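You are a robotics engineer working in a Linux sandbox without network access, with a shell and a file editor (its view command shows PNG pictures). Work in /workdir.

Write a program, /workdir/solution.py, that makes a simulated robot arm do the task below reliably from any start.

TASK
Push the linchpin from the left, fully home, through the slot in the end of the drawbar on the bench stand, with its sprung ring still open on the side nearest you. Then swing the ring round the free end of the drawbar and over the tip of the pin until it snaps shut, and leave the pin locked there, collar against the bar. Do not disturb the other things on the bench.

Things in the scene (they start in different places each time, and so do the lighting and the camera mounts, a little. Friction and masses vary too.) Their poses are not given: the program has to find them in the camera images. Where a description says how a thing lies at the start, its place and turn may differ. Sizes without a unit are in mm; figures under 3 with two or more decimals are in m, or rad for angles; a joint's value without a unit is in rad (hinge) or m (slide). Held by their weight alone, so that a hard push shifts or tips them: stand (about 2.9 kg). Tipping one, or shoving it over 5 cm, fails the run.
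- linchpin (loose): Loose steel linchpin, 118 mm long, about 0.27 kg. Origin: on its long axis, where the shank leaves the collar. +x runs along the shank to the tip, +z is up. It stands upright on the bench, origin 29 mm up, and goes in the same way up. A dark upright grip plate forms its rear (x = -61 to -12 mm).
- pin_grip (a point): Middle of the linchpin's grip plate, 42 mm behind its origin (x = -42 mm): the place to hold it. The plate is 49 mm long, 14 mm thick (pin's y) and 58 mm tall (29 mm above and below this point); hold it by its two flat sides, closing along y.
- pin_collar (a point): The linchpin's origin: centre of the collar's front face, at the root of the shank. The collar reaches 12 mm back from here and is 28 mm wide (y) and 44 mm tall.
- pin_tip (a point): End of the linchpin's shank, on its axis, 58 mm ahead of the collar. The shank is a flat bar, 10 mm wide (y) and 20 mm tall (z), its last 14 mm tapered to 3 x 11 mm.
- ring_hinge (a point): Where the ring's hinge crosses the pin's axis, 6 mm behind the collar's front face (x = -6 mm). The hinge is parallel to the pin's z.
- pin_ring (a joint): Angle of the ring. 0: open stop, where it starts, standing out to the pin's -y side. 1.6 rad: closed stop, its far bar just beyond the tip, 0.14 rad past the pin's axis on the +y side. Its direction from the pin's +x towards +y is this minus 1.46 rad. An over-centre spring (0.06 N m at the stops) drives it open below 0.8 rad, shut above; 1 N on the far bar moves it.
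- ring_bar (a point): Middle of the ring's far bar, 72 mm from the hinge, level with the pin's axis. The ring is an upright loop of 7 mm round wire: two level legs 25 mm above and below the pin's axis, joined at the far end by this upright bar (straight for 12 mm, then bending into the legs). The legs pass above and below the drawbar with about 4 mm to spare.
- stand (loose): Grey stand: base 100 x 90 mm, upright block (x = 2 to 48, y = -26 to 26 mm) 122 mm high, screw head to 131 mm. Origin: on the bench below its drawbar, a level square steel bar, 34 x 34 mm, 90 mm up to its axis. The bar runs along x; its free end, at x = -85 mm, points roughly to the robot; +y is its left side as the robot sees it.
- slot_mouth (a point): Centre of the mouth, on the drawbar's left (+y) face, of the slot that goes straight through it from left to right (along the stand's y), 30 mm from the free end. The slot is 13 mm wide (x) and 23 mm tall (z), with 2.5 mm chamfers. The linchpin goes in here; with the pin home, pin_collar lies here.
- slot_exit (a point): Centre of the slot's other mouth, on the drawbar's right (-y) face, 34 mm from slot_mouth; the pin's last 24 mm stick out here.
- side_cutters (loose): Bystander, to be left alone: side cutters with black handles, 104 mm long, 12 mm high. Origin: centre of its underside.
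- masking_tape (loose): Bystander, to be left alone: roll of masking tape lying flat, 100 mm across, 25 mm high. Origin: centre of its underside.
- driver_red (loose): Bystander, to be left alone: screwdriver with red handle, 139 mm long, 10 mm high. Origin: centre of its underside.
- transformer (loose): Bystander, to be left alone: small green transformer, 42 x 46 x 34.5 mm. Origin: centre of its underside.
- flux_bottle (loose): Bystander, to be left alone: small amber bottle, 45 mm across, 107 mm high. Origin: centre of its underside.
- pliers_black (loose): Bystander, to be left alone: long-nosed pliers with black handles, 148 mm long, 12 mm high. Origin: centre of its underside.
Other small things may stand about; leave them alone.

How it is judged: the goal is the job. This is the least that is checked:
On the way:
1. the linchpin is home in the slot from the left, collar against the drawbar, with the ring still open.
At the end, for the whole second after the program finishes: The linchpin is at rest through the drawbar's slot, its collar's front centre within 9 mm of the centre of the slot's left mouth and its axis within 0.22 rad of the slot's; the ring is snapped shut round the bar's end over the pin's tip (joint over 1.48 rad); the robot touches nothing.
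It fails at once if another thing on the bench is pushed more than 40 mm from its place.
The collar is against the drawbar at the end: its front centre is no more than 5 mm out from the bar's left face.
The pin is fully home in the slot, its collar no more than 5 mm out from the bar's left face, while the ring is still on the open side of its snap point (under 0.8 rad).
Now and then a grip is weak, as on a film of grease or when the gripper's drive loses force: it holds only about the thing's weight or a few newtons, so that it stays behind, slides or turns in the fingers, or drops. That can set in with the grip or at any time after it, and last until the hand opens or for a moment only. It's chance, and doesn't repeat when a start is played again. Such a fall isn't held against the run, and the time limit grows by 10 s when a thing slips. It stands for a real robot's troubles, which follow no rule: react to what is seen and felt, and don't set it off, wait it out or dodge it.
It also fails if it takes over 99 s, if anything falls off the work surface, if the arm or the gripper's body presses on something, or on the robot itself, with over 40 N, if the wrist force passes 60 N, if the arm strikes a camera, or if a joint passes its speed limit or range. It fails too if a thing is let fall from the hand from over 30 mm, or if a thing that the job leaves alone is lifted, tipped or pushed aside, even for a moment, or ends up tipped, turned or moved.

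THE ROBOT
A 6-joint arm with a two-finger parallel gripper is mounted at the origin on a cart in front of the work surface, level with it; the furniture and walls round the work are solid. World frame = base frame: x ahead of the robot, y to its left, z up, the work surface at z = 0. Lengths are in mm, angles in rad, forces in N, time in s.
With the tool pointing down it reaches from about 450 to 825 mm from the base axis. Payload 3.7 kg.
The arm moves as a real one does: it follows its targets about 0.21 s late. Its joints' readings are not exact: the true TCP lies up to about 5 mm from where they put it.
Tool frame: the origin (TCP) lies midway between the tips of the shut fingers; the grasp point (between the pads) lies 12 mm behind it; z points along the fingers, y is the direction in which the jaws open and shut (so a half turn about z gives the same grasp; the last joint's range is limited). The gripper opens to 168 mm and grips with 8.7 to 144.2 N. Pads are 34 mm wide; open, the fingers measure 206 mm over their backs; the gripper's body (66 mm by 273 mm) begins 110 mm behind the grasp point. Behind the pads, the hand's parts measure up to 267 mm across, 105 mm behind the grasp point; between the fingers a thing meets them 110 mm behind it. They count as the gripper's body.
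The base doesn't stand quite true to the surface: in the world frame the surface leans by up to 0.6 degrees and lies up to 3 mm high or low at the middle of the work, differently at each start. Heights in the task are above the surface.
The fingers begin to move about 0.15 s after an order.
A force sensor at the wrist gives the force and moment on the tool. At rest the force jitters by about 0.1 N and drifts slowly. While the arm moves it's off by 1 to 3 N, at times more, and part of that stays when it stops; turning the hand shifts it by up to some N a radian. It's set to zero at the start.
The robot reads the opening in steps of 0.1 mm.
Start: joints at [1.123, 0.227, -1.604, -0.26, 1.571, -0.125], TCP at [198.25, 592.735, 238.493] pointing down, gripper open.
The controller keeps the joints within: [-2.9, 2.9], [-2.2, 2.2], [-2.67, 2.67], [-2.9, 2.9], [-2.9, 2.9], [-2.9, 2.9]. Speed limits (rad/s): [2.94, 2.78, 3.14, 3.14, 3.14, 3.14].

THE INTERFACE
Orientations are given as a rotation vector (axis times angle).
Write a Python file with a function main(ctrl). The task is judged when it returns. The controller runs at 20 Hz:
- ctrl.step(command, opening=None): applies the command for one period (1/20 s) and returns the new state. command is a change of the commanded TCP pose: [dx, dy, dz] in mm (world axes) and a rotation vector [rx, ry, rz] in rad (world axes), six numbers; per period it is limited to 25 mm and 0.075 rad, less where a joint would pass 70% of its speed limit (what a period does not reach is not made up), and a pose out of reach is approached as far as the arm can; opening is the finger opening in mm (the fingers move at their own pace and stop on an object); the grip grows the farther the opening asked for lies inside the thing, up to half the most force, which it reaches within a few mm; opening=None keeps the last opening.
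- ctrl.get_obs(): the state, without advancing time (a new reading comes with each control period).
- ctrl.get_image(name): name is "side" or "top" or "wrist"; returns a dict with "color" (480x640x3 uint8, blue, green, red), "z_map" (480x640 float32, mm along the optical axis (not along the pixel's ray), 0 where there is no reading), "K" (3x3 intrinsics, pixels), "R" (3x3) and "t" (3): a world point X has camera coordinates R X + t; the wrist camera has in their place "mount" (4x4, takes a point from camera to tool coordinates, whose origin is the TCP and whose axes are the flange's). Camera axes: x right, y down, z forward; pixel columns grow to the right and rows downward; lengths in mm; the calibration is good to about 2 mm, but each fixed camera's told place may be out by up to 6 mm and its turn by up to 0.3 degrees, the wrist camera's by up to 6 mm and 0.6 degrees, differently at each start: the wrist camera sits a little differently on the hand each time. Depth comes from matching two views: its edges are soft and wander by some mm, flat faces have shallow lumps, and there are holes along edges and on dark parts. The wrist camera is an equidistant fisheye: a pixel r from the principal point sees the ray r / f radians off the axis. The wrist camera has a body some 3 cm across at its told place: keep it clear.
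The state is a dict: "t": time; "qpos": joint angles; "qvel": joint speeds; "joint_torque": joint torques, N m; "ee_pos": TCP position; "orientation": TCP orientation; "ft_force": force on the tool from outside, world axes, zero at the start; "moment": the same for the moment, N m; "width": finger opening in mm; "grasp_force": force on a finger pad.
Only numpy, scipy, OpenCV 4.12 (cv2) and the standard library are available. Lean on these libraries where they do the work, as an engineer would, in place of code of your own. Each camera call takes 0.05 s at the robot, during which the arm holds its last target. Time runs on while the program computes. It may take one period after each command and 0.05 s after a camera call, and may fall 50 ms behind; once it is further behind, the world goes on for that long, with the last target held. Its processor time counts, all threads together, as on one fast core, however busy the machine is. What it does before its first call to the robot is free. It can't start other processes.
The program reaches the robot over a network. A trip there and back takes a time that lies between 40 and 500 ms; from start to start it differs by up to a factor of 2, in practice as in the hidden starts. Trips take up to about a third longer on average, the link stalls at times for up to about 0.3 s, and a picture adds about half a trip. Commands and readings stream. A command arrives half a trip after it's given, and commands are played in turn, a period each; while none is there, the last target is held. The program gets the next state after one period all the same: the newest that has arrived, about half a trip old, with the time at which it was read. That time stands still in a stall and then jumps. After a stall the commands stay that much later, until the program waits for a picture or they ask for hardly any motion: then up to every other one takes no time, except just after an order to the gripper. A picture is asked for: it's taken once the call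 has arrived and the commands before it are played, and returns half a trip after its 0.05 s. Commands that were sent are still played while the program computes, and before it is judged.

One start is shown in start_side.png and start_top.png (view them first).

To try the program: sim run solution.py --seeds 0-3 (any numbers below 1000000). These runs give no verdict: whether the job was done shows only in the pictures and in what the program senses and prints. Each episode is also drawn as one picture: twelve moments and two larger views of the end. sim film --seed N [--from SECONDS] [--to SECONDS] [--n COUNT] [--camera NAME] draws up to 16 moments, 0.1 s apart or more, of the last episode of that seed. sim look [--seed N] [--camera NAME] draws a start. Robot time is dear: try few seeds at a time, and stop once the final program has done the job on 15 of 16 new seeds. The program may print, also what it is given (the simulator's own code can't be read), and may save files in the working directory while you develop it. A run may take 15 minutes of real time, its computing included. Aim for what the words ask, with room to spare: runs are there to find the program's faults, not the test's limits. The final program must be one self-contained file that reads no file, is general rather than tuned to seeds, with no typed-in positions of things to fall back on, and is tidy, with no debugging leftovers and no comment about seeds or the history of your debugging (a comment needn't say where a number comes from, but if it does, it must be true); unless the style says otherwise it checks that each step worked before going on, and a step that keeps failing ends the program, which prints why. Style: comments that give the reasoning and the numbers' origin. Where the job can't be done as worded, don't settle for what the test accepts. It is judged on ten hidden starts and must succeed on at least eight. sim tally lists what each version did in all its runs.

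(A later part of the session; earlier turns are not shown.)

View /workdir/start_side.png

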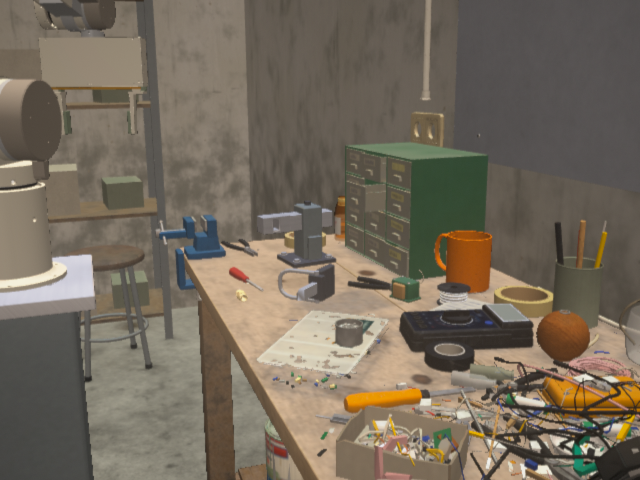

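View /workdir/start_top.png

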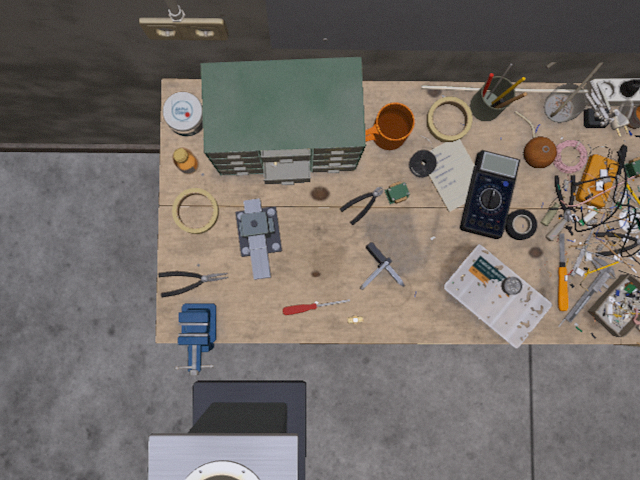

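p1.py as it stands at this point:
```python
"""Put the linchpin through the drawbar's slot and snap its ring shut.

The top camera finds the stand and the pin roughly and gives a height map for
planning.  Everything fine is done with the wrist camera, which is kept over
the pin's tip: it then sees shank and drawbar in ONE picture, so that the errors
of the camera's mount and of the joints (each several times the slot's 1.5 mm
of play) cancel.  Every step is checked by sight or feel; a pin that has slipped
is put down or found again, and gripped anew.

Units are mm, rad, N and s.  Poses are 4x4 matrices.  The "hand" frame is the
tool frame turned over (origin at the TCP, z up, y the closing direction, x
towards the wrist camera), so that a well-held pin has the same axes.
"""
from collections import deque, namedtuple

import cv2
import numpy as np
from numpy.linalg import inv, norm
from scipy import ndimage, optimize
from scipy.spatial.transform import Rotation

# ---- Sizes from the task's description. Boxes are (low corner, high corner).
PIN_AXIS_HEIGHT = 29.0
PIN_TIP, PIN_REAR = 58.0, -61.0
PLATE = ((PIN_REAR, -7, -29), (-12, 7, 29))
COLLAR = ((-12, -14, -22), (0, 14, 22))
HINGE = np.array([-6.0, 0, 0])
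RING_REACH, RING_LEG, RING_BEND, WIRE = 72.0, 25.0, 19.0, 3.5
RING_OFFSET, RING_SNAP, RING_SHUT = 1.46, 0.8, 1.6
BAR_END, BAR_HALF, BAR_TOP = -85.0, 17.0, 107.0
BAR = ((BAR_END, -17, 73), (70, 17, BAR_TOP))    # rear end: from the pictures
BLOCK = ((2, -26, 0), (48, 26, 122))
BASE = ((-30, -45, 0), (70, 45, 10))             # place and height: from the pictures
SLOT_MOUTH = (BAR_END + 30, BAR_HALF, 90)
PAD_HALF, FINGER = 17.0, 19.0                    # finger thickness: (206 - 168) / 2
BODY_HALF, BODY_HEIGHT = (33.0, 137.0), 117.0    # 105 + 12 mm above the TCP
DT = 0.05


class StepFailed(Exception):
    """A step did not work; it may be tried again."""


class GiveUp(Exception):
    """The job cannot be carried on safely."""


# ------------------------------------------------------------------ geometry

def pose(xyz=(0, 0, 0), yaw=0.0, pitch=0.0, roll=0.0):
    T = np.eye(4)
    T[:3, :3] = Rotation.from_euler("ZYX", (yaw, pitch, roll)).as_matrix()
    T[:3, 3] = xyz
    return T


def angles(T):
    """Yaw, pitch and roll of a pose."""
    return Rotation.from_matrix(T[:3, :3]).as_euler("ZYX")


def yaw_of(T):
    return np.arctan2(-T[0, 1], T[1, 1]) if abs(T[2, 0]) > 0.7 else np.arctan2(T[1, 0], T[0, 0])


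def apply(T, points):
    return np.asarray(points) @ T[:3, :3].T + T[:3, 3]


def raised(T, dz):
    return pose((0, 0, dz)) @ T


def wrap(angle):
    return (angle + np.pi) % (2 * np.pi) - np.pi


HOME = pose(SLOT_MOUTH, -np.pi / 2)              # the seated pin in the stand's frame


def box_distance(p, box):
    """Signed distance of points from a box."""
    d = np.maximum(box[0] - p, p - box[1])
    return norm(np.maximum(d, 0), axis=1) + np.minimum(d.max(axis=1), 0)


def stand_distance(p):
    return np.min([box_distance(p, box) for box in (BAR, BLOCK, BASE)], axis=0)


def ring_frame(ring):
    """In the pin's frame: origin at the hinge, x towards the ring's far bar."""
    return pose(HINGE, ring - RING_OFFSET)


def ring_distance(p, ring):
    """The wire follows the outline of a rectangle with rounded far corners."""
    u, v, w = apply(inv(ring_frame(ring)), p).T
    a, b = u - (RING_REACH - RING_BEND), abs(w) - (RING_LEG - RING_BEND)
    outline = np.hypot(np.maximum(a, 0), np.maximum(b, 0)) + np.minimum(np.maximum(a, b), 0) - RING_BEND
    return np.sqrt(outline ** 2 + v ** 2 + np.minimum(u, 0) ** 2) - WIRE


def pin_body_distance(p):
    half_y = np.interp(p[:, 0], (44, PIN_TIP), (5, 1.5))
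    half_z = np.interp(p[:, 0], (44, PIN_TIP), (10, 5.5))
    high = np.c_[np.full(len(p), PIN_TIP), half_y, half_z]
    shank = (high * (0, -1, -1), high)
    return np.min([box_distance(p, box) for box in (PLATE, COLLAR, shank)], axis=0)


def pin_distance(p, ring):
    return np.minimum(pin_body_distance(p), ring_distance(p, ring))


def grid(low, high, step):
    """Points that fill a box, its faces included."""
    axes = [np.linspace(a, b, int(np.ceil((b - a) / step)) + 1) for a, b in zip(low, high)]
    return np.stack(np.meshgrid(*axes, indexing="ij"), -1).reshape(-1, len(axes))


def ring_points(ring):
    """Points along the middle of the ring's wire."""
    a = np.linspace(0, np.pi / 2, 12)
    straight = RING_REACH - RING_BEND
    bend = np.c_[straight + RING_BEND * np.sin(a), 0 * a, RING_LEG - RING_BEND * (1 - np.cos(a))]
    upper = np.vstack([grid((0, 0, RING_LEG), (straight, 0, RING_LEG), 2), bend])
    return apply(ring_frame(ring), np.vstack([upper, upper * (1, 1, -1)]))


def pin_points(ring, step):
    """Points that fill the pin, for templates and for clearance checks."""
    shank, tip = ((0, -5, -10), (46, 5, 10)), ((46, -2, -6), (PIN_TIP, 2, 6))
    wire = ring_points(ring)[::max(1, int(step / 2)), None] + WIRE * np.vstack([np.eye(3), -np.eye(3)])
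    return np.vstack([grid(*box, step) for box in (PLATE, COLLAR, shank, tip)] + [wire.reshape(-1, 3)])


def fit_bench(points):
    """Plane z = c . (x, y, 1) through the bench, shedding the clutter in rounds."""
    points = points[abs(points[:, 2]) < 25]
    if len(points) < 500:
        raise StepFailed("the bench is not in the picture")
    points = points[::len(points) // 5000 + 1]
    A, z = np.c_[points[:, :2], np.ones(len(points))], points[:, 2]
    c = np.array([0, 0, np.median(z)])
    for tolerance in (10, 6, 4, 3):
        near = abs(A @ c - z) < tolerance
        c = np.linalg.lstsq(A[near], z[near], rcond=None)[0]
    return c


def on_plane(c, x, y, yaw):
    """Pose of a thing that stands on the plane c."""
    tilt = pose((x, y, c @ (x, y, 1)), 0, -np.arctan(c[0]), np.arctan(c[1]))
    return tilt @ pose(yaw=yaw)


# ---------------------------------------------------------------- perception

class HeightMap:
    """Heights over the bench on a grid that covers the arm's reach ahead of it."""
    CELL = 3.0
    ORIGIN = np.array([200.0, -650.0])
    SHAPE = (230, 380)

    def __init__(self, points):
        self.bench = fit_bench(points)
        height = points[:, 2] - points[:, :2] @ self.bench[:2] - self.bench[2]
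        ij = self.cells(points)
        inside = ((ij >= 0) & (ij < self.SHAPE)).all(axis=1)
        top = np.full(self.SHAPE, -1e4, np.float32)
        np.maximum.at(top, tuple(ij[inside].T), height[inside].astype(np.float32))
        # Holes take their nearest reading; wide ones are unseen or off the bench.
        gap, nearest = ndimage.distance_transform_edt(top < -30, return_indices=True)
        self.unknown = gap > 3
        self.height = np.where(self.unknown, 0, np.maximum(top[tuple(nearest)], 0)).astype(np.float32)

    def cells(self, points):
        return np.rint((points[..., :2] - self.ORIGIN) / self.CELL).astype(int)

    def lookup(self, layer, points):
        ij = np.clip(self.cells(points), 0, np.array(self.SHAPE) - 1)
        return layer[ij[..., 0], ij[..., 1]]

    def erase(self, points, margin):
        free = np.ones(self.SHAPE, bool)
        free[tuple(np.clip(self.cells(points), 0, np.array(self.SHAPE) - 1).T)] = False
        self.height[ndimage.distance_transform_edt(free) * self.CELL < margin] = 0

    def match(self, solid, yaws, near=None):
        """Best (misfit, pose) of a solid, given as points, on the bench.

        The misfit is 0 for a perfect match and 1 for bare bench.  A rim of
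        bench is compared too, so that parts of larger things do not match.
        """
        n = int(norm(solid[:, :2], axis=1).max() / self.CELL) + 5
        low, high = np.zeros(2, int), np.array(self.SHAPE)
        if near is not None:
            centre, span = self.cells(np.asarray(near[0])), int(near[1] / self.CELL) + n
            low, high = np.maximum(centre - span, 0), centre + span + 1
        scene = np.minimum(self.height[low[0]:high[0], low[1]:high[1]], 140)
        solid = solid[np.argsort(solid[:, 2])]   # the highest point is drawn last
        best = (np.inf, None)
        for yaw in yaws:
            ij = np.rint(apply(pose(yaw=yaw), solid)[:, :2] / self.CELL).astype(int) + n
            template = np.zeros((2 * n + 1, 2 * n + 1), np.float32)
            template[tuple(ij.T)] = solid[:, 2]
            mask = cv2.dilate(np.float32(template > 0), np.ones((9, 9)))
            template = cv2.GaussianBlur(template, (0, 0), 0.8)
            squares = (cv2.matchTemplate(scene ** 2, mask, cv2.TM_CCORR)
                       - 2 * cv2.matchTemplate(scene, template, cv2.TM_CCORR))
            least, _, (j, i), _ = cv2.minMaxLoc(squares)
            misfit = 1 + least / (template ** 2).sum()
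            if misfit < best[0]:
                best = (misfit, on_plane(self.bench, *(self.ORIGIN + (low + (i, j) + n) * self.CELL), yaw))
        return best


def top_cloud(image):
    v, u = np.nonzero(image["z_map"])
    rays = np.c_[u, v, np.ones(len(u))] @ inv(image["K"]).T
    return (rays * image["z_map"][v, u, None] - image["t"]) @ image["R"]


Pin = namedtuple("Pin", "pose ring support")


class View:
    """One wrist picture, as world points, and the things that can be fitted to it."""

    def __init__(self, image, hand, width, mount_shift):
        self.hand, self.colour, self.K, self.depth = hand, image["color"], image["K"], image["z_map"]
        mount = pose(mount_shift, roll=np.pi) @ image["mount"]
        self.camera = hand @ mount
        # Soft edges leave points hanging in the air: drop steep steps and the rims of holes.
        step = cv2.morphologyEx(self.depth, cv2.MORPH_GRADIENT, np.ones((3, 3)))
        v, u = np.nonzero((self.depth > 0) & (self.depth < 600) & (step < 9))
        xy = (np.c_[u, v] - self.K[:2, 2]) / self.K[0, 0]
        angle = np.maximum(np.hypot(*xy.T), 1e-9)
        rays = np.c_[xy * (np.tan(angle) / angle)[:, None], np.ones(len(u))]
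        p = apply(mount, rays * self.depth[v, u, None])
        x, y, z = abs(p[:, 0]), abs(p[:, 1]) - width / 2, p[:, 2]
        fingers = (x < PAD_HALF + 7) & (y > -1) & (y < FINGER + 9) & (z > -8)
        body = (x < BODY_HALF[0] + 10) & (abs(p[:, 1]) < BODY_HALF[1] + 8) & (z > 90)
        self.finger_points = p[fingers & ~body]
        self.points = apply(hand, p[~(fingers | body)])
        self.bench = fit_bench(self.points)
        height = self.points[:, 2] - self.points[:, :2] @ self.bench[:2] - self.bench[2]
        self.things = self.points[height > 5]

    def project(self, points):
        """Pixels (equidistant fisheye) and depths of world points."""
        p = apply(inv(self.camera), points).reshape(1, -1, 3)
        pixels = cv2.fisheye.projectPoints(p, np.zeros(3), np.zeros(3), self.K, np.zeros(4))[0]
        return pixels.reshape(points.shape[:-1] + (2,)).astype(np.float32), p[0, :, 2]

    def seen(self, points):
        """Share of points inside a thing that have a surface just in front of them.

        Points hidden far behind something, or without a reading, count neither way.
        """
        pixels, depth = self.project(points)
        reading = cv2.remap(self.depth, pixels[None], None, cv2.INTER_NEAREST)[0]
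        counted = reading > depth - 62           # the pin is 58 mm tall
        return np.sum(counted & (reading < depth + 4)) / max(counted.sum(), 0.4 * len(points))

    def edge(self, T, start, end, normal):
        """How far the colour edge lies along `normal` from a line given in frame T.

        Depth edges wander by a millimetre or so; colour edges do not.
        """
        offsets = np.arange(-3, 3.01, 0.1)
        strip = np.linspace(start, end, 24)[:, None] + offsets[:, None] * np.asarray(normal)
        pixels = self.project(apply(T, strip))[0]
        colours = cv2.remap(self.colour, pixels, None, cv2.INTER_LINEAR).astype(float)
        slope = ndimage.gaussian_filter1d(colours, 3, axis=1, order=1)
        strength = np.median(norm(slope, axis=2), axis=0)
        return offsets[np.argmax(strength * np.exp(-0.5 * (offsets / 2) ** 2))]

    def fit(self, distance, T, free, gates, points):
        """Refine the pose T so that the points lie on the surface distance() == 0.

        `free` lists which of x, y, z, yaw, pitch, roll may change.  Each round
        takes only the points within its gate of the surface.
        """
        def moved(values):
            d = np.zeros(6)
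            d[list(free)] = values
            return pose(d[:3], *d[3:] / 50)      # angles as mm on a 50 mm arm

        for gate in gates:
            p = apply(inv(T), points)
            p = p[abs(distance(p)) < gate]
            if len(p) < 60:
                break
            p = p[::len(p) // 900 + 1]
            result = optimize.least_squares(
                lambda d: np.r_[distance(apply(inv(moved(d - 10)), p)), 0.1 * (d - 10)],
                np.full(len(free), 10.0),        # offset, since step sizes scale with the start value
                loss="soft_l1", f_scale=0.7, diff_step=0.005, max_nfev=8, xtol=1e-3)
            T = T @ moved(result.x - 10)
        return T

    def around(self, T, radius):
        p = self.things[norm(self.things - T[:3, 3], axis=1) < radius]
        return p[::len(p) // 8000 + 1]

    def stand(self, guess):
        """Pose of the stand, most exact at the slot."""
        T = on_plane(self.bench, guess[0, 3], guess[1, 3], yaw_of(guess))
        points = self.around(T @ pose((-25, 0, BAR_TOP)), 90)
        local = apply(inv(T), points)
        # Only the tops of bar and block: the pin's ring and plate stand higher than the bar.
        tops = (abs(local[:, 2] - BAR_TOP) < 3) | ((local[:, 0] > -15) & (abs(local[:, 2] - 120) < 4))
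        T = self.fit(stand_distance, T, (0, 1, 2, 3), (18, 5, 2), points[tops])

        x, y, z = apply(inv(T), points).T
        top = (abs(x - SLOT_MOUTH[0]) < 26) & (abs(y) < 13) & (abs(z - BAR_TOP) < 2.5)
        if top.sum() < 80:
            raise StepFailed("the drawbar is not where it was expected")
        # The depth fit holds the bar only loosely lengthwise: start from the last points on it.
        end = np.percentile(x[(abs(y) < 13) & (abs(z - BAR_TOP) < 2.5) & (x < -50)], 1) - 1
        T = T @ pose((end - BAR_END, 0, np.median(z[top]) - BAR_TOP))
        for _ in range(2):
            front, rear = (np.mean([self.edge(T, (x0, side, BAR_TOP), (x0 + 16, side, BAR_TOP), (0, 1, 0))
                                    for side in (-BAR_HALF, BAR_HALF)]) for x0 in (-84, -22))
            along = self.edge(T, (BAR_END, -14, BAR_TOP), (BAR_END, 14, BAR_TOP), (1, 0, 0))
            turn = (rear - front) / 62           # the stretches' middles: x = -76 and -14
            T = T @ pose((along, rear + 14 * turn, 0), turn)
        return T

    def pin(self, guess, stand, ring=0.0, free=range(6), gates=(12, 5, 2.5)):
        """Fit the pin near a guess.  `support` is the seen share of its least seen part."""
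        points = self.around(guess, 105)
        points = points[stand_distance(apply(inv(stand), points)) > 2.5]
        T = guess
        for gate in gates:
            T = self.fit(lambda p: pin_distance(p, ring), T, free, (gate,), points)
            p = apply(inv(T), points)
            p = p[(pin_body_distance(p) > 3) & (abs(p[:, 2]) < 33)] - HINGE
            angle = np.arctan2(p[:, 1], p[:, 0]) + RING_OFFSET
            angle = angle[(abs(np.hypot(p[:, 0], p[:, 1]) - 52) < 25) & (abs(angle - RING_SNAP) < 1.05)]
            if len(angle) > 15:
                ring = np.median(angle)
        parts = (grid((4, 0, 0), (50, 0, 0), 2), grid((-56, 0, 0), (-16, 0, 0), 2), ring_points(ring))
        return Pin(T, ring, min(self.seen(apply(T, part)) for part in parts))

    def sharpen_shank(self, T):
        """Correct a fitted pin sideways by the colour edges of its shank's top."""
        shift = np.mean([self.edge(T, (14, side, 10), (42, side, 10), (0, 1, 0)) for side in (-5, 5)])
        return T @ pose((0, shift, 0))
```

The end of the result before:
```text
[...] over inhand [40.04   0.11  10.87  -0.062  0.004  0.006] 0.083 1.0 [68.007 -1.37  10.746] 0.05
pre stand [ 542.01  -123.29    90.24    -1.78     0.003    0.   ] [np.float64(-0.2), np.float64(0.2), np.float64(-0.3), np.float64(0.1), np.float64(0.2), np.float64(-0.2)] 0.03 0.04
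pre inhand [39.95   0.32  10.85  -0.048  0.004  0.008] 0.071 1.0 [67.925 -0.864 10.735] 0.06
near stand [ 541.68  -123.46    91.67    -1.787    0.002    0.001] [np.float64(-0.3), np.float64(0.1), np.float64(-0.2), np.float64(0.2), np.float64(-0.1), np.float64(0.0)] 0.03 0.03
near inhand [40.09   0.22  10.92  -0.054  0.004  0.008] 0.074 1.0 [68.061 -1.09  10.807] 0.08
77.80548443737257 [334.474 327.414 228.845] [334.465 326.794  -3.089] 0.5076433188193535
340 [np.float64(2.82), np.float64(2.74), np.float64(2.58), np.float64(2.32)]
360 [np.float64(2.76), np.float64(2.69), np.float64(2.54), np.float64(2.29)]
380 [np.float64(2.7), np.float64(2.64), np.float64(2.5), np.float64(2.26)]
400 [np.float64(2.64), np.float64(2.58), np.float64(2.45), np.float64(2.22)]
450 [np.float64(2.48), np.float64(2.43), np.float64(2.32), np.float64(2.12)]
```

```bash
cd /workdir; cat > v.py <<'E'
from p1 import *
import pickle
np.set_printoptions(precision=3,suppress=True,linewidth=200)
out=[]
for f in ('594','584'):
    pics,log,S,P=pickle.load(open(f'data/ex1_{f}.pkl','rb'))
    row=[]
    for k in (4,9):
        n,im,T,o=pics[k]; H=T@pose(roll=np.pi); v=View(im,H,o['width'],(0,0,0))
        p=v.pin(P,S) if k==4 else v.pin(H@pose((40,0,10)),S,free=(0,1,2,4))
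        q=apply(inv(p.pose),v.things); d=pin_distance(q,p.ring); q,d=q[abs(d)<12],d[abs(d)<12]
        img=np.full((600,840,3),255,'uint8'); px=lambda x,y:(int((x+70)*6),int((20-y)*6))
        for a,b in zip(q,d): cv2.circle(img,px(*a[:2]),1,(0,0,255) if b>1 else (255,0,0) if b<-1 else (0,180,0),-1)
        for b in (PLATE,COLLAR,((0,-5),(58,5))): cv2.rectangle(img,px(*b[0][:2]),px(*b[1][:2]),(0,0,0))
        row.append(img); print(p.ring)
    out.append(np.hstack(row))
cv2.imwrite('a.png',np.vstack(out))
E
python3 v.py
```

View /workdir/a.png

```text
0.06166864717995946
0.024519852478569026
0.0436842875020651
0.03029611368165286
```

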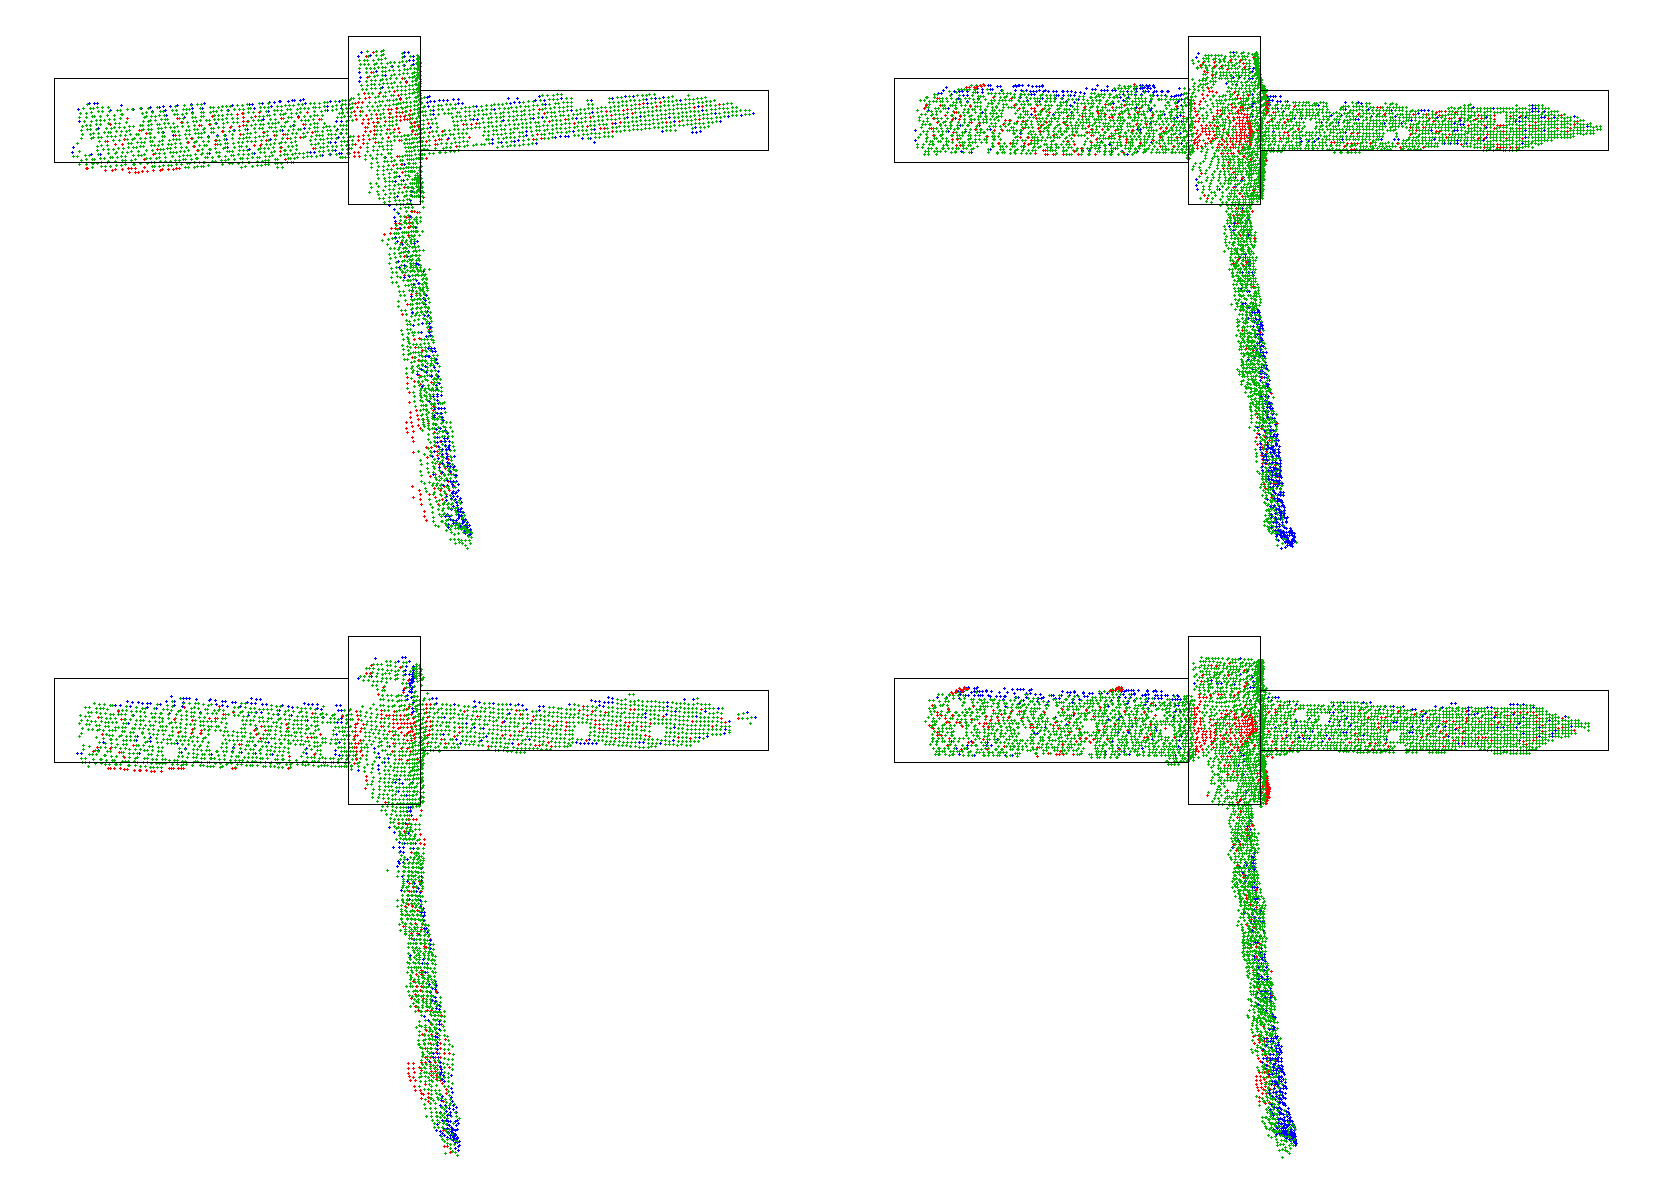

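```bash
cd /workdir; python3 - <<'E'
s=open('p1.py').read()
def rep(a,b):
    global s
    assert s.count(a)==1,a
    s=s.replace(a,b)
rep("from scipy import ndimage, optimize","from scipy import ndimage, optimize, signal")
rep("        self.finger_points = p[fingers & ~body]\n","        self.near_hand = p[(x < 30) & (y < 30) & (z > 10) & (z < 80)]\n")
a=s.index("    def edge(");b=s.index("    def fit(")
s=s[:a]+'''    def mount_error(self):
        """Where the empty fingers' pads appear, less where they are (hand frame)."""
        x, y, z = self.near_hand.T
        front = np.median(x[(z > 20) & (z < 50) & (x > np.percentile(x, 90) - 3)])
        behind = (abs(x - front + 7) < 4) & (abs(z - PAD_TOP) < 10)
        counts, bins = np.histogram(z[behind], 20)
        top = behind & (abs(z - bins[np.argmax(counts)] - 0.5) < 2)
        middle = np.mean([np.median(y[top & (y * side > 0)]) for side in (-1, 1)])
        error = np.array([front - PAD_HALF, middle, np.median(z[top]) - PAD_TOP])
        return np.clip(np.nan_to_num(error), -6, 6)      # the stated bound

    def edge(self, T, start, end, outward):
        """How far a face's colour edge lies outside a line given in frame T.

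        Depth edges wander by a millimetre or so; colour edges do not.  The first
        clear edge from inside counts, since a side wall may show just beyond it.
        """
        offsets = np.arange(-3, 3.01, 0.1)
        strip = np.linspace(start, end, 24)[:, None] + offsets[:, None] * np.asarray(outward)
        pixels = self.project(apply(T, strip))[0]
        colours = cv2.remap(self.colour, pixels, None, cv2.INTER_LINEAR).astype(float)
        slope = ndimage.gaussian_filter1d(colours, 3, axis=1, order=1)
        strength = np.median(norm(slope, axis=2), axis=0)
        peaks = signal.find_peaks(strength, height=0.45 * strength.max())[0]
        return offsets[peaks[0]] if len(peaks) else 0.0

'''+s[b:]
a=s.index("        for _ in range(2):\n            front, rear");b=s.index("    def pin(")
s=s[:a]+'''        # Three stretches of each long edge, away from where collar and shank cover them.
        stretches = [(x, side) for x in (-78, -35, -12) for side in (-1, 1)]
        for _ in range(2):
            offsets = [side * self.edge(T, (x - 5, side * BAR_HALF, BAR_TOP),
                                        (x + 5, side * BAR_HALF, BAR_TOP), (0, side, 0))
                       for x, side in stretches]
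            line = optimize.least_squares(lambda c: np.polyval(c, np.array(stretches)[:, 0]) - offsets,
                                          (0, 0), loss="soft_l1", f_scale=0.3).x
            T = T @ pose((0, line[1], 0), line[0])
            T = T @ pose((-self.edge(T, (BAR_END, -14, BAR_TOP), (BAR_END, 12, BAR_TOP), (-1, 0, 0)), 0, 0))
        return T

'''+s[b:]
rep('''(gate,), points)
            p = apply(inv(T), points)
''','''(gate,), points)
            if 3 in free and T[2, 2] > 0.9:
                T = T @ centre_line(apply(inv(T), points))
            p = apply(inv(T), points)
''')
rep('''Pin = namedtuple(''','''def centre_line(p):
    """Correction that centres an upright pin under the tops of its plate and shank.

    Their rims are lost with the soft edges, which leaves a surface fit some slack.
    """
    x, y, z = p[abs(p[:, 1]) < 9].T
    plate, shank = (abs(x + 38) < 20) & (abs(z - 29) < 3), (abs(x - 30) < 20) & (abs(z - 10) < 3)
    if min(plate.sum(), shank.sum()) < 15:
        return np.eye(4)
    turn, shift = np.polyfit(x[plate | shank], y[plate | shank], 1)
    return pose((0, shift, 0), turn)


Pin = namedtuple(''')
rep('''        shift = np.mean([self.edge(T, (14, side, 10), (42, side, 10), (0, 1, 0)) for side in (-5, 5)])
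        return T @ pose((0, shift, 0))
''','''        left, right = (self.edge(T, (16, 5 * side, 10), (42, 5 * side, 10), (0, side, 0)) for side in (1, -1))
        if abs(left + right) > 1.5:              # not the shank's width: the depth fit is safer
            return T
        return T @ pose((0, (left - right) / 2, 0))
''')
rep("BODY_HALF, BODY_HEIGHT =","PAD_TOP = 63.0                                   # above the TCP, measured in wrist pictures\nBODY_HALF, BODY_HEIGHT =")
open('p1.py','w').write(s)
E
cat > p2.py <<'E'


# -------------------------------------------------------------------- motion

SHOULDER_OFFSET = 78.0      # of the arm's plane from the base axis, fitted to joint readings
WRIST_RANGE = 2.84          # the last joint's 2.9, less a margin


def base_angle(T):
    x, y = T[:2, 3]
    return np.arctan2(y, x) - np.arcsin(SHOULDER_OFFSET / np.hypot(x, y))


def wrist_turn(T):
    """Turn of the last joint (sign apart) that a hand pose needs."""
    return wrap(angles(T)[0] - base_angle(T))


def within_wrist_range(T):
    turn = wrist_turn(T)
    return T @ pose(yaw=np.clip(turn, -WRIST_RANGE, WRIST_RANGE) - turn)


def trajectory(poses, speed, turn_rate=1.3):
    """One pose per period along straight legs, with start, corners and end smoothed.

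    Yaw is counted as the last joint sees it, so the hand never turns through its stop.
    """
    keys = np.array([np.r_[T[:3, 3], base_angle(T) + wrist_turn(T), angles(T)[1:]] for T in poses])
    legs = np.diff(keys, axis=0)
    times = np.r_[0, np.cumsum(np.maximum(norm(legs[:, :3], axis=1) / speed,
                                          norm(legs[:, 3:], axis=1) / turn_rate) + 1e-6)]
    window = np.hanning(13 if speed > 60 else 7)[1:-1]
    t = np.arange(2 - len(window), np.ceil(times[-1] / DT) + len(window)) * DT
    rows = np.transpose([np.convolve(np.interp(t, times, k), window / window.sum(), "valid") for k in keys.T])
    return [pose(row[:3], *row[3:]) for row in rows]


class Arm:
    """Streams poses to the controller, which itself only takes changes of pose."""

    def __init__(self, ctrl):
        self.ctrl = ctrl
        self.state = ctrl.get_obs()
        self.history = deque([self.state], maxlen=5)     # distinct readings only
        self.target = self.hand
        self.mount_shift = np.zeros(3)

    @property
    def hand(self):
        T = pose(self.state["ee_pos"])
        T[:3, :3] = Rotation.from_rotvec(self.state["orientation"]).as_matrix()
        return T @ pose(roll=np.pi)

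    def force(self, readings=5):
        return np.mean([s["ft_force"] for s in list(self.history)[-readings:]], axis=0)

    def force_guard(self, limit):
        """A test for a force that much beyond the present one (the sensor's zero drifts)."""
        zero = self.force()
        return lambda: norm(self.force(2) - zero) > limit

    def step(self, target=None, opening=None):
        target = self.target if target is None else target
        turn = Rotation.from_matrix(target[:3, :3] @ self.target[:3, :3].T).as_rotvec()
        self.state = self.ctrl.step(np.r_[target[:3, 3] - self.target[:3, 3], turn], opening)
        self.target = target
        if self.state["t"] > self.history[-1]["t"]:
            self.history.append(self.state)

    def steady(self, key, tolerance):
        return np.ptp([s[key] for s in list(self.history)[-3:]], axis=0).max() < tolerance

    def move(self, *poses, speed=250, guard=None, settle=True):
        """Go through the poses.  Returns False if the guard stopped the move.

        The target runs about half a second ahead of the readings, so stopping
        means going back to where the guard's reading was taken.
        """
        path = trajectory((self.target,) + poses, speed)
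        for i in range(len(path) + (50 if settle else 0)):
            self.step(path[min(i, len(path) - 1)])
            if guard and guard():
                self.move(self.hand, speed=max(speed, 60))
                return False
            lag = inv(self.target) @ self.hand
            arrived = norm(lag[:3, 3]) < 2 and norm(angles(lag)) < 0.008
            if i >= len(path) + 4 and arrived and self.steady("ee_pos", 0.25):
                return True
        if settle and self.steady("ee_pos", 0.25):
            self.target = self.hand              # out of reach: the controller dropped the rest
        return True

    def grip(self, opening):
        """Order an opening and wait until the fingers have moved and stopped."""
        before = self.state["width"]
        self.step(opening=opening)
        for _ in range(30):
            self.step()
            width = self.state["width"]
            if (abs(width - before) > 1 or abs(width - opening) < 0.3) and self.steady("width", 0.15):
                return

    def look(self):
        image = self.ctrl.get_image("wrist")
        self.step()
        return View(image, self.hand, self.state["width"], self.mount_shift)


# ----------------------------------------------------------------------- job

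# The hand in the pin's frame.  4 mm ahead of pin_grip brings it nearer the centre of mass and
# leaves 9 mm to the collar; 12 mm below the axis puts the grasp point on the axis.
GRIP = pose((-38, 0, -12))
OPENING = 34.0              # 10 mm to spare on either side of the plate, narrow for the clutter
STANDOFF = PIN_TIP + 6      # collar to bar while lining up: the tip is 6 mm short of the slot
GOOD_SUPPORT = 0.75


def hand_points(opening):
    """The hand's undersides: fingertips, body and wrist camera (from its told mount)."""
    side = opening / 2 + FINGER
    return np.vstack([grid((-PAD_HALF, -side, 0), (PAD_HALF, side, 0), 10),
                      grid((*np.negative(BODY_HALF), BODY_HEIGHT), (*BODY_HALF, BODY_HEIGHT), 14),
                      grid((70, -35, 195), (110, 5, 195), 14)])


class Job:
    def __init__(self, ctrl):
        self.arm = Arm(ctrl)
        self.map = None         # obstacles, the pin left out
        self.stand = None       # pose of the stand
        self.pin = None         # the pin as last seen
        self.in_hand = None     # pose of the pin in the hand's frame, while it is held
        self.lean = 0.0         # roll that keeps the hand off the furniture behind the stand

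    # ---- knowing where things are

    def survey(self):
        """Find stand and pin from above, then measure the stand from close by."""
        arm = self.arm
        arm.step(opening=OPENING)
        stand_tops = np.vstack([grid((*low[:2], high[2]), high, 2) for low, high in (BASE, BAR, BLOCK)])
        upright = pose((0, 0, PIN_AXIS_HEIGHT))
        for _ in range(3):
            self.map = HeightMap(top_cloud(arm.ctrl.get_image("top")))
            stand_misfit, rough = self.map.match(stand_tops, np.arange(-0.7, 0.71, 0.05))
            pin_misfit, pin = self.map.match(apply(upright, pin_points(0, 2)), np.arange(-np.pi, np.pi, 0.1))
            if max(stand_misfit, pin_misfit) < 0.4:      # true matches measure about 0.1 to 0.2
                break
        else:
            raise GiveUp("the top camera does not show both the stand and the linchpin")
        self.map.erase(apply(pin, pin_points(0, 3)), 16)

        # By way of a point on the arc round the base: a straight line would pass too near it.
        above = pose(apply(rough, (-80, 75, 155)), yaw_of(rough @ HOME))
        middle = (arm.target[:2, 3] + above[:2, 3]) / 2
        via = pose((*middle * 550 / norm(middle), arm.target[2, 3]), (yaw_of(arm.target) + yaw_of(above)) / 2)
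        arm.move(via, above, speed=330)
        arm.mount_shift = -arm.look().mount_error()
        view = arm.look()
        self.stand = view.stand(rough)

        # The stand, seen by both cameras, ties the top camera's map to the arm.
        shift = self.stand[:3, 3] - rough[:3, 3]
        self.map.ORIGIN = self.map.ORIGIN + shift[:2]
        self.map.bench[2] += shift[2]
        self.pin = Pin(pose(shift) @ pin @ upright, 0.0, 1.0)

        # The hand's long body points at the furniture behind the stand.  If it comes within 8 mm,
        # roll it away; the slot's play allows the shank about 0.15 rad, of which half is used at most.
        x, y, z = apply(inv(self.stand @ HOME @ pose((-STANDOFF, 0, 0)) @ GRIP), view.things).T
        beside = (x > -BODY_HALF[0] - 5) & (x < BODY_HALF[0] + STANDOFF) & (y > 0) & (z > BODY_HEIGHT - 5)
        if beside.sum() > 50:
            self.lean = np.clip((BODY_HALF[1] + 8 - np.percentile(y[beside], 3)) / BODY_HEIGHT, 0, 0.07)

    def in_slot_frame(self, T):
        """A pin pose relative to the seated one: x is minus the gap at the collar."""
        return inv(self.stand @ HOME) @ T

    def gap(self):
        return -self.in_slot_frame(self.pin.pose)[0, 3]

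    def pin_in_slot(self):
        x, y, z = apply(self.in_slot_frame(self.pin.pose), (PIN_TIP, 0, 0))
        return 3 < x < PIN_TIP + 5 and abs(y) < 9 and abs(z) < 13

    def holding(self):
        return 11 < self.arm.state["width"] < 17         # the plate is 14 mm thick

    def grip_failing(self):
        return not self.holding() or self.arm.state["grasp_force"] < 25      # a sound grip reads 72 N

    def look_at_held_pin(self):
        """Measure the pin in the fingers.  It can only slide or turn in the pads' plane."""
        view = self.arm.look()
        if not self.holding():
            raise StepFailed("the pin has left the fingers")
        pads = pose((0, 0, 20))                  # middle of the pads' overlap with the plate
        best = None
        for pitch in (0, 0.3, 0.6, 0.9, 1.2, -0.3):
            guess = view.hand @ pads @ pose(pitch=pitch) @ inv(pads) @ self.in_hand
            pin = view.pin(guess, self.stand, self.pin.ring, free=(0, 1, 2, 4))
            if best is None or pin.support > best.support:
                best = pin
            if best.support > 0.9:
                break
        if best.support < 0.5:
            raise StepFailed("the pin cannot be made out in the fingers")
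        self.pin, self.in_hand = best, inv(view.hand) @ best.pose
        return view

    def check_grip(self):
        """A small slip is made up for by the hand's pose; a larger one needs a new grip."""
        slip = self.in_hand @ GRIP
        if self.grip_failing():
            raise StepFailed("the grip has lost its force")
        if abs(angles(slip)[1]) > 0.15 or norm(slip[:3, 3]) > 15 or self.pin.support < GOOD_SUPPORT:
            raise StepFailed("the pin has slipped in the fingers")

    # ---- getting about

    def safe_height(self, path, points):
        """Least TCP height at which points of the hand's frame pass over everything on the path."""
        obstacles = cv2.dilate(self.map.height, np.ones((5, 5)))     # 6 mm sideways
        swept = np.array([apply(raised(T, -T[2, 3]), points) for T in path])
        ground = swept[..., :2] @ self.map.bench[:2] + self.map.bench[2]
        return (ground + self.map.lookup(obstacles, swept) - swept[..., 2]).max() + 12

    def travel(self, goal, detours=(), floor=-np.inf, guard=None, settle=True):
        """Up, across and down to the goal, by the route that stays lowest."""
        arm = self.arm
        points = hand_points(arm.state["width"])
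        if self.in_hand is not None:
            points = np.vstack([points, apply(self.in_hand, pin_points(self.pin.ring, 12))])
        floor = max(floor, min(arm.target[2, 3], goal[2, 3]))
        routes = [[arm.target, *via, goal] for via in ((), *detours)]
        heights = [max(floor, self.safe_height(trajectory(route, 250), points)) for route in routes]
        # The routes are listed shortest first: a longer one has to be clearly lower.
        best = int(np.argmin(heights + 8 * np.arange(len(routes))))
        across = [raised(T, max(heights[best], goal[2, 3]) - T[2, 3]) for T in routes[best]]
        legs = [across[:1]] * bool(arm.target[2, 3] < heights[best] - 3) + [across[1:]]
        legs += [[goal]] * bool(goal[2, 3] < heights[best])
        return all(arm.move(*leg, guard=guard, settle=settle and leg is legs[-1]) for leg in legs)

    # ---- the pin on the bench

    def find_pin(self):
        """Look at the pin from above where it was last seen."""
        x, y, _ = apply(self.pin.pose, GRIP[:3, 3])
        self.travel(within_wrist_range(pose((x, y, 100), yaw_of(self.pin.pose))))
        view = self.arm.look()
        self.pin = view.pin(self.pin.pose, self.stand, self.pin.ring, gates=(20, 10, 5, 2.5))
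        if self.pin.support < GOOD_SUPPORT:
            raise StepFailed("the pin is not to be seen")

    def pick(self):
        """Grip the plate with the camera over the tip, lift a little and check the hold."""
        arm = self.arm
        grasp = pose(apply(self.pin.pose, GRIP[:3, 3]), yaw_of(self.pin.pose))
        grasp = within_wrist_range(grasp)
        self.travel(raised(grasp, 55), settle=False)
        if not arm.move(grasp, speed=70, guard=arm.force_guard(12)):
            raise StepFailed("the fingers met something on the way down")
        arm.grip(0)
        if not self.holding():
            raise StepFailed("the fingers did not close on the plate")
        # The pads have squared the pin up and centred it.
        self.in_hand = pose((inv(grasp) @ self.pin.pose)[:3, 3] * (1, 0, 1))
        arm.move(raised(grasp, 20), speed=60)
        self.look_at_held_pin()
        self.check_grip()

    def recover(self):
        raise GiveUp("todo")

    # ---- into the slot

    def carry(self):
        """To the bar's left side: round its free end if possible, which keeps the pin low."""
        def beside_stand(x, y):
            return pose(apply(self.stand, (x, y, 57)), yaw_of(self.stand @ HOME))    # pin 40 mm up

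        right, left = beside_stand(BAR_END - 42, -120), beside_stand(BAR_END - 42, 130)
        # Nearer the base than 420 mm the elbow is close to its stop, and the pin to the bench's edge.
        reachable = norm(beside_stand(BAR_END - 42, 0)[:2, 3]) > 420
        detours = ([left], [right, left]) if reachable else ()
        goal = raised(beside_stand(BAR_END - 5, 135), 20)
        if not (self.travel(goal, detours, left[2, 3], self.grip_failing, settle=False)
                and self.arm.move(self.hand_for_gap(STANDOFF + 1), speed=100, guard=self.grip_failing)):
            raise StepFailed("the grip failed on the way to the slot")

    def hand_for_gap(self, gap):
        """The hand pose that puts the held pin on the slot's axis, `gap` short of home."""
        return self.stand @ HOME @ pose((-gap, 0, 0), roll=self.lean) @ inv(self.in_hand)

    def insert(self):
        """Look, correct, push; the last 2 mm slowly, until the collar is felt."""
        arm = self.arm
        seated = False
        for _ in range(10):
            view = self.look_at_held_pin()
            self.stand = view.stand(self.stand)
            # The arm rests a few tenths of a millimetre off its target: aim off by as much.
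            aim = arm.target @ inv(view.hand)
            if not self.pin_in_slot():
                self.check_grip()
                self.in_hand = inv(view.hand) @ view.sharpen_shank(self.pin.pose)
                tip = apply(self.in_slot_frame(view.hand @ self.in_hand), (PIN_TIP, 0, 0))
                lined_up = norm(tip[1:]) < 2.5   # a correction this small needs no second look
                arm.move(aim @ self.hand_for_gap(STANDOFF - 1), speed=30, settle=not lined_up)
                if not lined_up:
                    continue
            elif self.gap() < 1.5 and seated:
                return
            # 9 N is well under the 14 N or so that tip the stand (28 N x 45 mm / 90 mm).
            if self.gap() > 4 and not arm.move(aim @ self.hand_for_gap(2), speed=20, guard=arm.force_guard(9)):
                print("The pin met resistance; backing off.")
                arm.move(arm.target @ pose((-8, 0, 0)), speed=30)
                continue
            # Up to 1 mm past home.  A weak grip slides before any force builds up; the picture decides.
            arm.move(aim @ self.hand_for_gap(-1), speed=2.5, guard=arm.force_guard(3))
            seated = True
        raise StepFailed("the pin would not go home")

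    def release(self):
        """Let go and rise until the fingertips clear the pin."""
        self.arm.grip(OPENING)
        self.in_hand = None
        self.arm.move(raised(self.arm.target, self.over_slot()[2, 3] - self.arm.target[2, 3]), speed=120, settle=False)

    # ---- the pin in the slot

    def over_slot(self):
        """Hand pose with the fingertips 14 mm above the seated pin and all of it in view."""
        return self.stand @ HOME @ pose((-55, -12, 43))

    def inspect(self):
        self.arm.move(self.over_slot(), speed=200)
        view = self.arm.look()
        self.stand = view.stand(self.stand)
        self.pin = max((view.pin(self.pin.pose, self.stand, ring) for ring in (0, RING_SHUT)),
                       key=lambda pin: pin.support)
        if self.pin.support < GOOD_SUPPORT or not self.pin_in_slot():
            raise StepFailed("the pin is no longer seen in the slot")

    def push_home(self):
        """Press the plate's rear edge with the shut fingers."""
        arm = self.arm

        def behind(gap):
            return self.stand @ HOME @ pose((PIN_REAR - PAD_HALF - gap, 0, -12), roll=self.lean)

        start, lift = behind(self.gap() + 7), 55
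        arm.step(opening=0)
        arm.move(raised(start, lift))
        free = arm.move(start, speed=50, guard=arm.force_guard(7))
        if free and arm.move(behind(4), speed=12, guard=arm.force_guard(7)):
            arm.move(behind(-1.5), speed=3, guard=arm.force_guard(7))
        back = arm.target @ pose((-5, 0, 0))
        arm.move(back, raised(back, lift), speed=60, settle=False)

    def swing_ring(self):
        """Sweep the ring past its snap point with the flat front of the shut fingers.

        The hand turns with the ring about the hinge.  Its inner side runs 60 mm
        from the hinge, between the bar's far corner (50 mm) and the ring's far
        bar (72 mm).  Up to the snap point this push also holds the pin home.
        """
        arm = self.arm

        def pusher(ring):
            T = self.stand @ HOME @ ring_frame(ring) @ pose((60 + FINGER, -PAD_HALF - WIRE, -10), np.pi / 2)
            # Near the base the elbow runs out of range (at about 375 mm, by the fitted
            # link lengths): lean the wrist, some 330 mm up, outwards.
            radius = norm(T[:2, 3])
            outward = np.array([-T[1, 3], T[0, 3], 0]) / radius * max(0, 395 - radius) / 330
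            T[:3, :3] = Rotation.from_rotvec(outward).as_matrix() @ T[:3, :3]
            return T

        # 0.2 rad behind the ring leaves 12 mm for coming down; at 1.25 the fingers are still 12 mm off the tip.
        arc = [pusher(ring) for ring in np.linspace(min(self.pin.ring, 1.0) - 0.2, 1.25, 15)]
        arm.step(opening=0)
        arm.move(raised(arc[0], 53), speed=200)
        if arm.move(arc[0], speed=70, guard=arm.force_guard(9)):
            arm.move(*arc[1:], speed=45, guard=arm.force_guard(9))
        # The bar's corner is behind the fingers, so they leave outwards.
        back = arm.target @ pose((-2, -5, 0))
        arm.move(back, raised(back, 55), speed=120, settle=False)

    # ---- all together

    def advance(self):
        """Do the step that the scene calls for.  Returns True when the job is done."""
        if not self.pin_in_slot():
            self.find_pin()
            self.pick()
            self.carry()
            self.insert()
            self.release()
        elif self.gap() > 3:                     # 5 mm are allowed
            self.push_home()
        elif self.pin.ring < 1.5:
            self.swing_ring()
        else:
            return True
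        self.inspect()
        return False

    def run(self):
        self.survey()
        for _ in range(8):
            try:
                if self.advance():
                    print(f"Done: collar {self.gap():.1f} mm from the bar, ring at {self.pin.ring:.2f} rad.")
                    return
            except StepFailed as why:
                print(f"At {self.arm.state['t']:.0f} s: {why}.")
                self.recover()
        raise GiveUp("too many steps failed")


def main(ctrl):
    cv2.setNumThreads(1)        # processor time counts for all threads together
    try:
        Job(ctrl).run()
    except (GiveUp, StepFailed) as why:
        print(f"Giving up: {why}.")
E
cat > dbg.py <<'E'

# ---- development harness
import pickle
np.set_printoptions(precision=2,suppress=True,linewidth=200)
LOG=[];PICS=[]
def f6(T): return str(T[:3,3].round(1))+np.array2string(angles(T),precision=3)
_step=Arm.step
def step(s,target=None,opening=None):
    _step(s,target,opening); LOG.append((s.target,s.state))
Arm.step=step
_vi=View.__init__
def vi(s,*a): PICS.append((LOG[-1][1]['t'],)+a); _vi(s,*a)
View.__init__=vi
def trace(name):
    f=getattr(Job,name)
    def g(s,*a,**k):
        n=len(LOG)
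        try: return f(s,*a,**k)
        finally:
            F=np.array([o['ft_force'] for _,o in LOG[max(n-1,0):]]); m='%5.1f %-16s dF %.1f '%(s.arm.state['t'],name,norm(F-F[0],axis=1).max())
            if name=='survey': m+='id %s stand %s mount %s lean %.3f'%(ID[0],f6(s.stand),s.arm.mount_shift,s.lean)
            elif name=='find_pin': m+='%s ring %.2f sup %.2f'%(f6(s.pin.pose),s.pin.ring,s.pin.support)
            elif name in('look_at_held_pin','inspect','insert'):
                m+='slot %s ring %.2f sup %.2f'%(f6(s.in_slot_frame(s.pin.pose)),s.pin.ring,s.pin.support)
                if s.in_hand is not None and name!='insert': m+=' hand %s gf %.0f'%(f6(s.in_hand),s.arm.state['grasp_force'])
            print(m)
    setattr(Job,name,g)
for n in 'survey find_pin look_at_held_pin pick carry insert inspect push_home swing_ring recover put_down stand_up open_ring turn_round'.split():
    if hasattr(Job,n): trace(n)
_main=main; ID=[0]
_tc=top_cloud
def top_cloud(im):
    ID[0]=int(abs(im['t'][0])*1000); PICS.append(im); return _tc(im)
def main(ctrl):
    try: _main(ctrl)
    finally:
        q=np.array([o['qpos'] for _,o in LOG]); print('qmax',abs(q).max(0))
        pickle.dump((LOG,PICS),open('data/run_%d.pkl'%ID[0],'wb'))
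E
cat p1.py p2.py > solution.py; cat solution.py dbg.py > t.py; sim run t.py --seeds 0-2
```

```text
seed 0: ran (45.68 s, 0.74 s of it while the program computed)
  peaks (forces smoothed over 0.04 s; joint_speed as a share of its limit): {'wrist_N': 14.65, 'joint_speed': 0.49}
  printed:
      5.1 survey           dF 4.9 id 165802 stand [550.5 -87.8   6. ][-0.25  -0.011  0.009] mount [ 3.2   2.83 -4.02] lean 0.000
     10.2 find_pin         dF 3.6 [ 461.1 -253.9   33.2][ 1.805 -0.003  0.006] ring 0.02 sup 1.00
     15.2 look_at_held_pin dF 0.2 slot [200.9   8.7 -41.5][-2.657  0.001  0.013] ring 0.03 sup 1.00 hand [37.2  1.8 11.2][ 0.    -0.001  0.   ] gf 72
     15.2 pick             dF 5.1 
     22.8 carry            dF 17.3 
     23.3 look_at_held_pin dF 0.4 slot [-65.1   0.    0.2][ 0. -0.  0.] ring 0.03 sup 1.00 hand [37.4  1.8 11.2][-0.    -0.001  0.   ] gf 72
     29.8 look_at_held_pin dF 1.6 slot [ 0.3  1.7 -0.2][ 0.     0.002 -0.   ] ring 0.03 sup 0.99 hand [37.   2.  11.2][0.    0.001 0.   ] gf 72
     29.8 insert           dF 3.6 slot [-0.6  1.3 -0.4][-0.     0.003 -0.001] ring 0.03 sup 0.99
     33.4 inspect          dF 1.7 slot [-2.  -0.4 -2.1][ 0.    -0.097  0.034] ring 0.03 sup 0.96
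     41.5 swing_ring       dF 2.6 
     44.1 inspect          dF 2.8 slot [-2.1 -0.6 -2.2][ 0.019 -0.098 -0.005] ring 1.60 sup 1.00
    Done: collar 2.1 mm from the bar, ring at 1.60 rad.
    qmax [1.12 0.45 2.52 1.01 1.58 2.56]
seed 1: ran (41.33 s, 0.59 s of it while the program computed)
  peaks (forces smoothed over 0.04 s; joint_speed as a share of its limit): {'wrist_N': 4.67, 'joint_speed': 0.57}
  printed:
      4.9 survey           dF 3.6 id 171375 stand [565.1 -60.5   1.7][0.216 0.001 0.005] mount [ 3.06 -3.28 -1.68] lean 0.000
      8.7 find_pin         dF 4.4 [ 520.5 -339.7   31. ][0.835 0.005 0.02 ] ring 0.01 sup 1.00
     13.4 look_at_held_pin dF 0.2 slot [279.2 -49.2 -39.7][ 2.19   0.009 -0.005] ring 0.02 sup 1.00 hand [37.7  0.8 11.7][-0.     0.008 -0.   ] gf 72
     13.4 pick             dF 4.0 
     18.9 carry            dF 4.2 
     19.3 look_at_held_pin dF 0.1 slot [-65.1   0.1   0.3][ 0.    -0.001 -0.   ] ring 0.02 sup 0.97 hand [37.7  0.8 11.8][-0.     0.007 -0.   ] gf 72
     25.7 look_at_held_pin dF 0.7 slot [ 0.7  1.6 -0.1][0. 0. 0.] ring 0.02 sup 1.00 hand [37.6  1.4 11.8][-0.     0.007 -0.   ] gf 72
     25.7 insert           dF 3.0 slot [-0.5  1.5 -0.5][-0.007  0.001  0.   ] ring 0.02 sup 1.00
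     29.2 inspect          dF 2.2 slot [-2.2 -0.8 -1.8][ 0.011 -0.1    0.041] ring 0.03 sup 0.99
     37.2 swing_ring       dF 3.1 
     39.8 inspect          dF 2.7 slot [-3.  -0.7 -2. ][ 0.034 -0.09   0.003] ring 1.60 sup 1.00
    Done: collar 3.0 mm from the bar, ring at 1.60 rad.
    qmax [1.12 0.57 2.5  0.91 1.57 1.63]
seed 2: ran (45.27 s, 0.57 s of it while the program computed)
  peaks (forces smoothed over 0.04 s; joint_speed as a share of its limit): {'wrist_N': 4.63, 'joint_speed': 0.49}
  printed:
      5.2 survey           dF 2.8 id 159567 stand [590.5 -68.9   1.5][-0.219  0.001  0.01 ] mount [5.3  1.45 0.52] lean 0.000
     10.2 find_pin         dF 2.9 [ 559.  -235.5   29.6][ 1.627 -0.007  0.002] ring 0.01 sup 1.00
     14.9 look_at_held_pin dF 0.2 slot [186.9  59.9 -40.2][-2.866  0.004  0.002] ring 0.03 sup 1.00 hand [36.8  0.9 11.3][ 0.    -0.003  0.   ] gf 72
     14.9 pick             dF 4.0 
     22.3 carry            dF 2.6 
     22.7 look_at_held_pin dF 0.2 slot [-65.6  -1.3   1. ][ 0.    -0.005 -0.   ] ring 0.03 sup 1.00 hand [36.7 -0.5 11.3][ 0.    -0.007  0.   ] gf 72
     29.4 look_at_held_pin dF 3.1 slot [0.2 2.2 0.8][-0.     0.001 -0.   ] ring 0.03 sup 1.00 hand [36.5  1.4 11.4][-0.    -0.004 -0.   ] gf 72
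     29.4 insert           dF 3.5 slot [-0.8  1.2  0.4][-0.008  0.001 -0.001] ring 0.03 sup 1.00
     33.1 inspect          dF 3.0 slot [-2.2 -1.1 -2. ][-0.001 -0.094  0.043] ring 0.02 sup 1.00
     41.2 swing_ring       dF 2.4 
     43.7 inspect          dF 2.6 slot [-2.7 -0.8 -2. ][ 0.061 -0.092 -0.023] ring 1.59 sup 1.00
    Done: collar 2.7 mm from the bar, ring at 1.59 rad.
    qmax [1.12 0.59 2.4  0.9  1.59 2.24]
seed 0 drawn, picture: /workdir/pics/film_11_0.png
seed 1 drawn, picture: /workdir/pics/film_11_1.png
seed 2 drawn, picture: /workdir/pics/film_11_2.png
3 run
```

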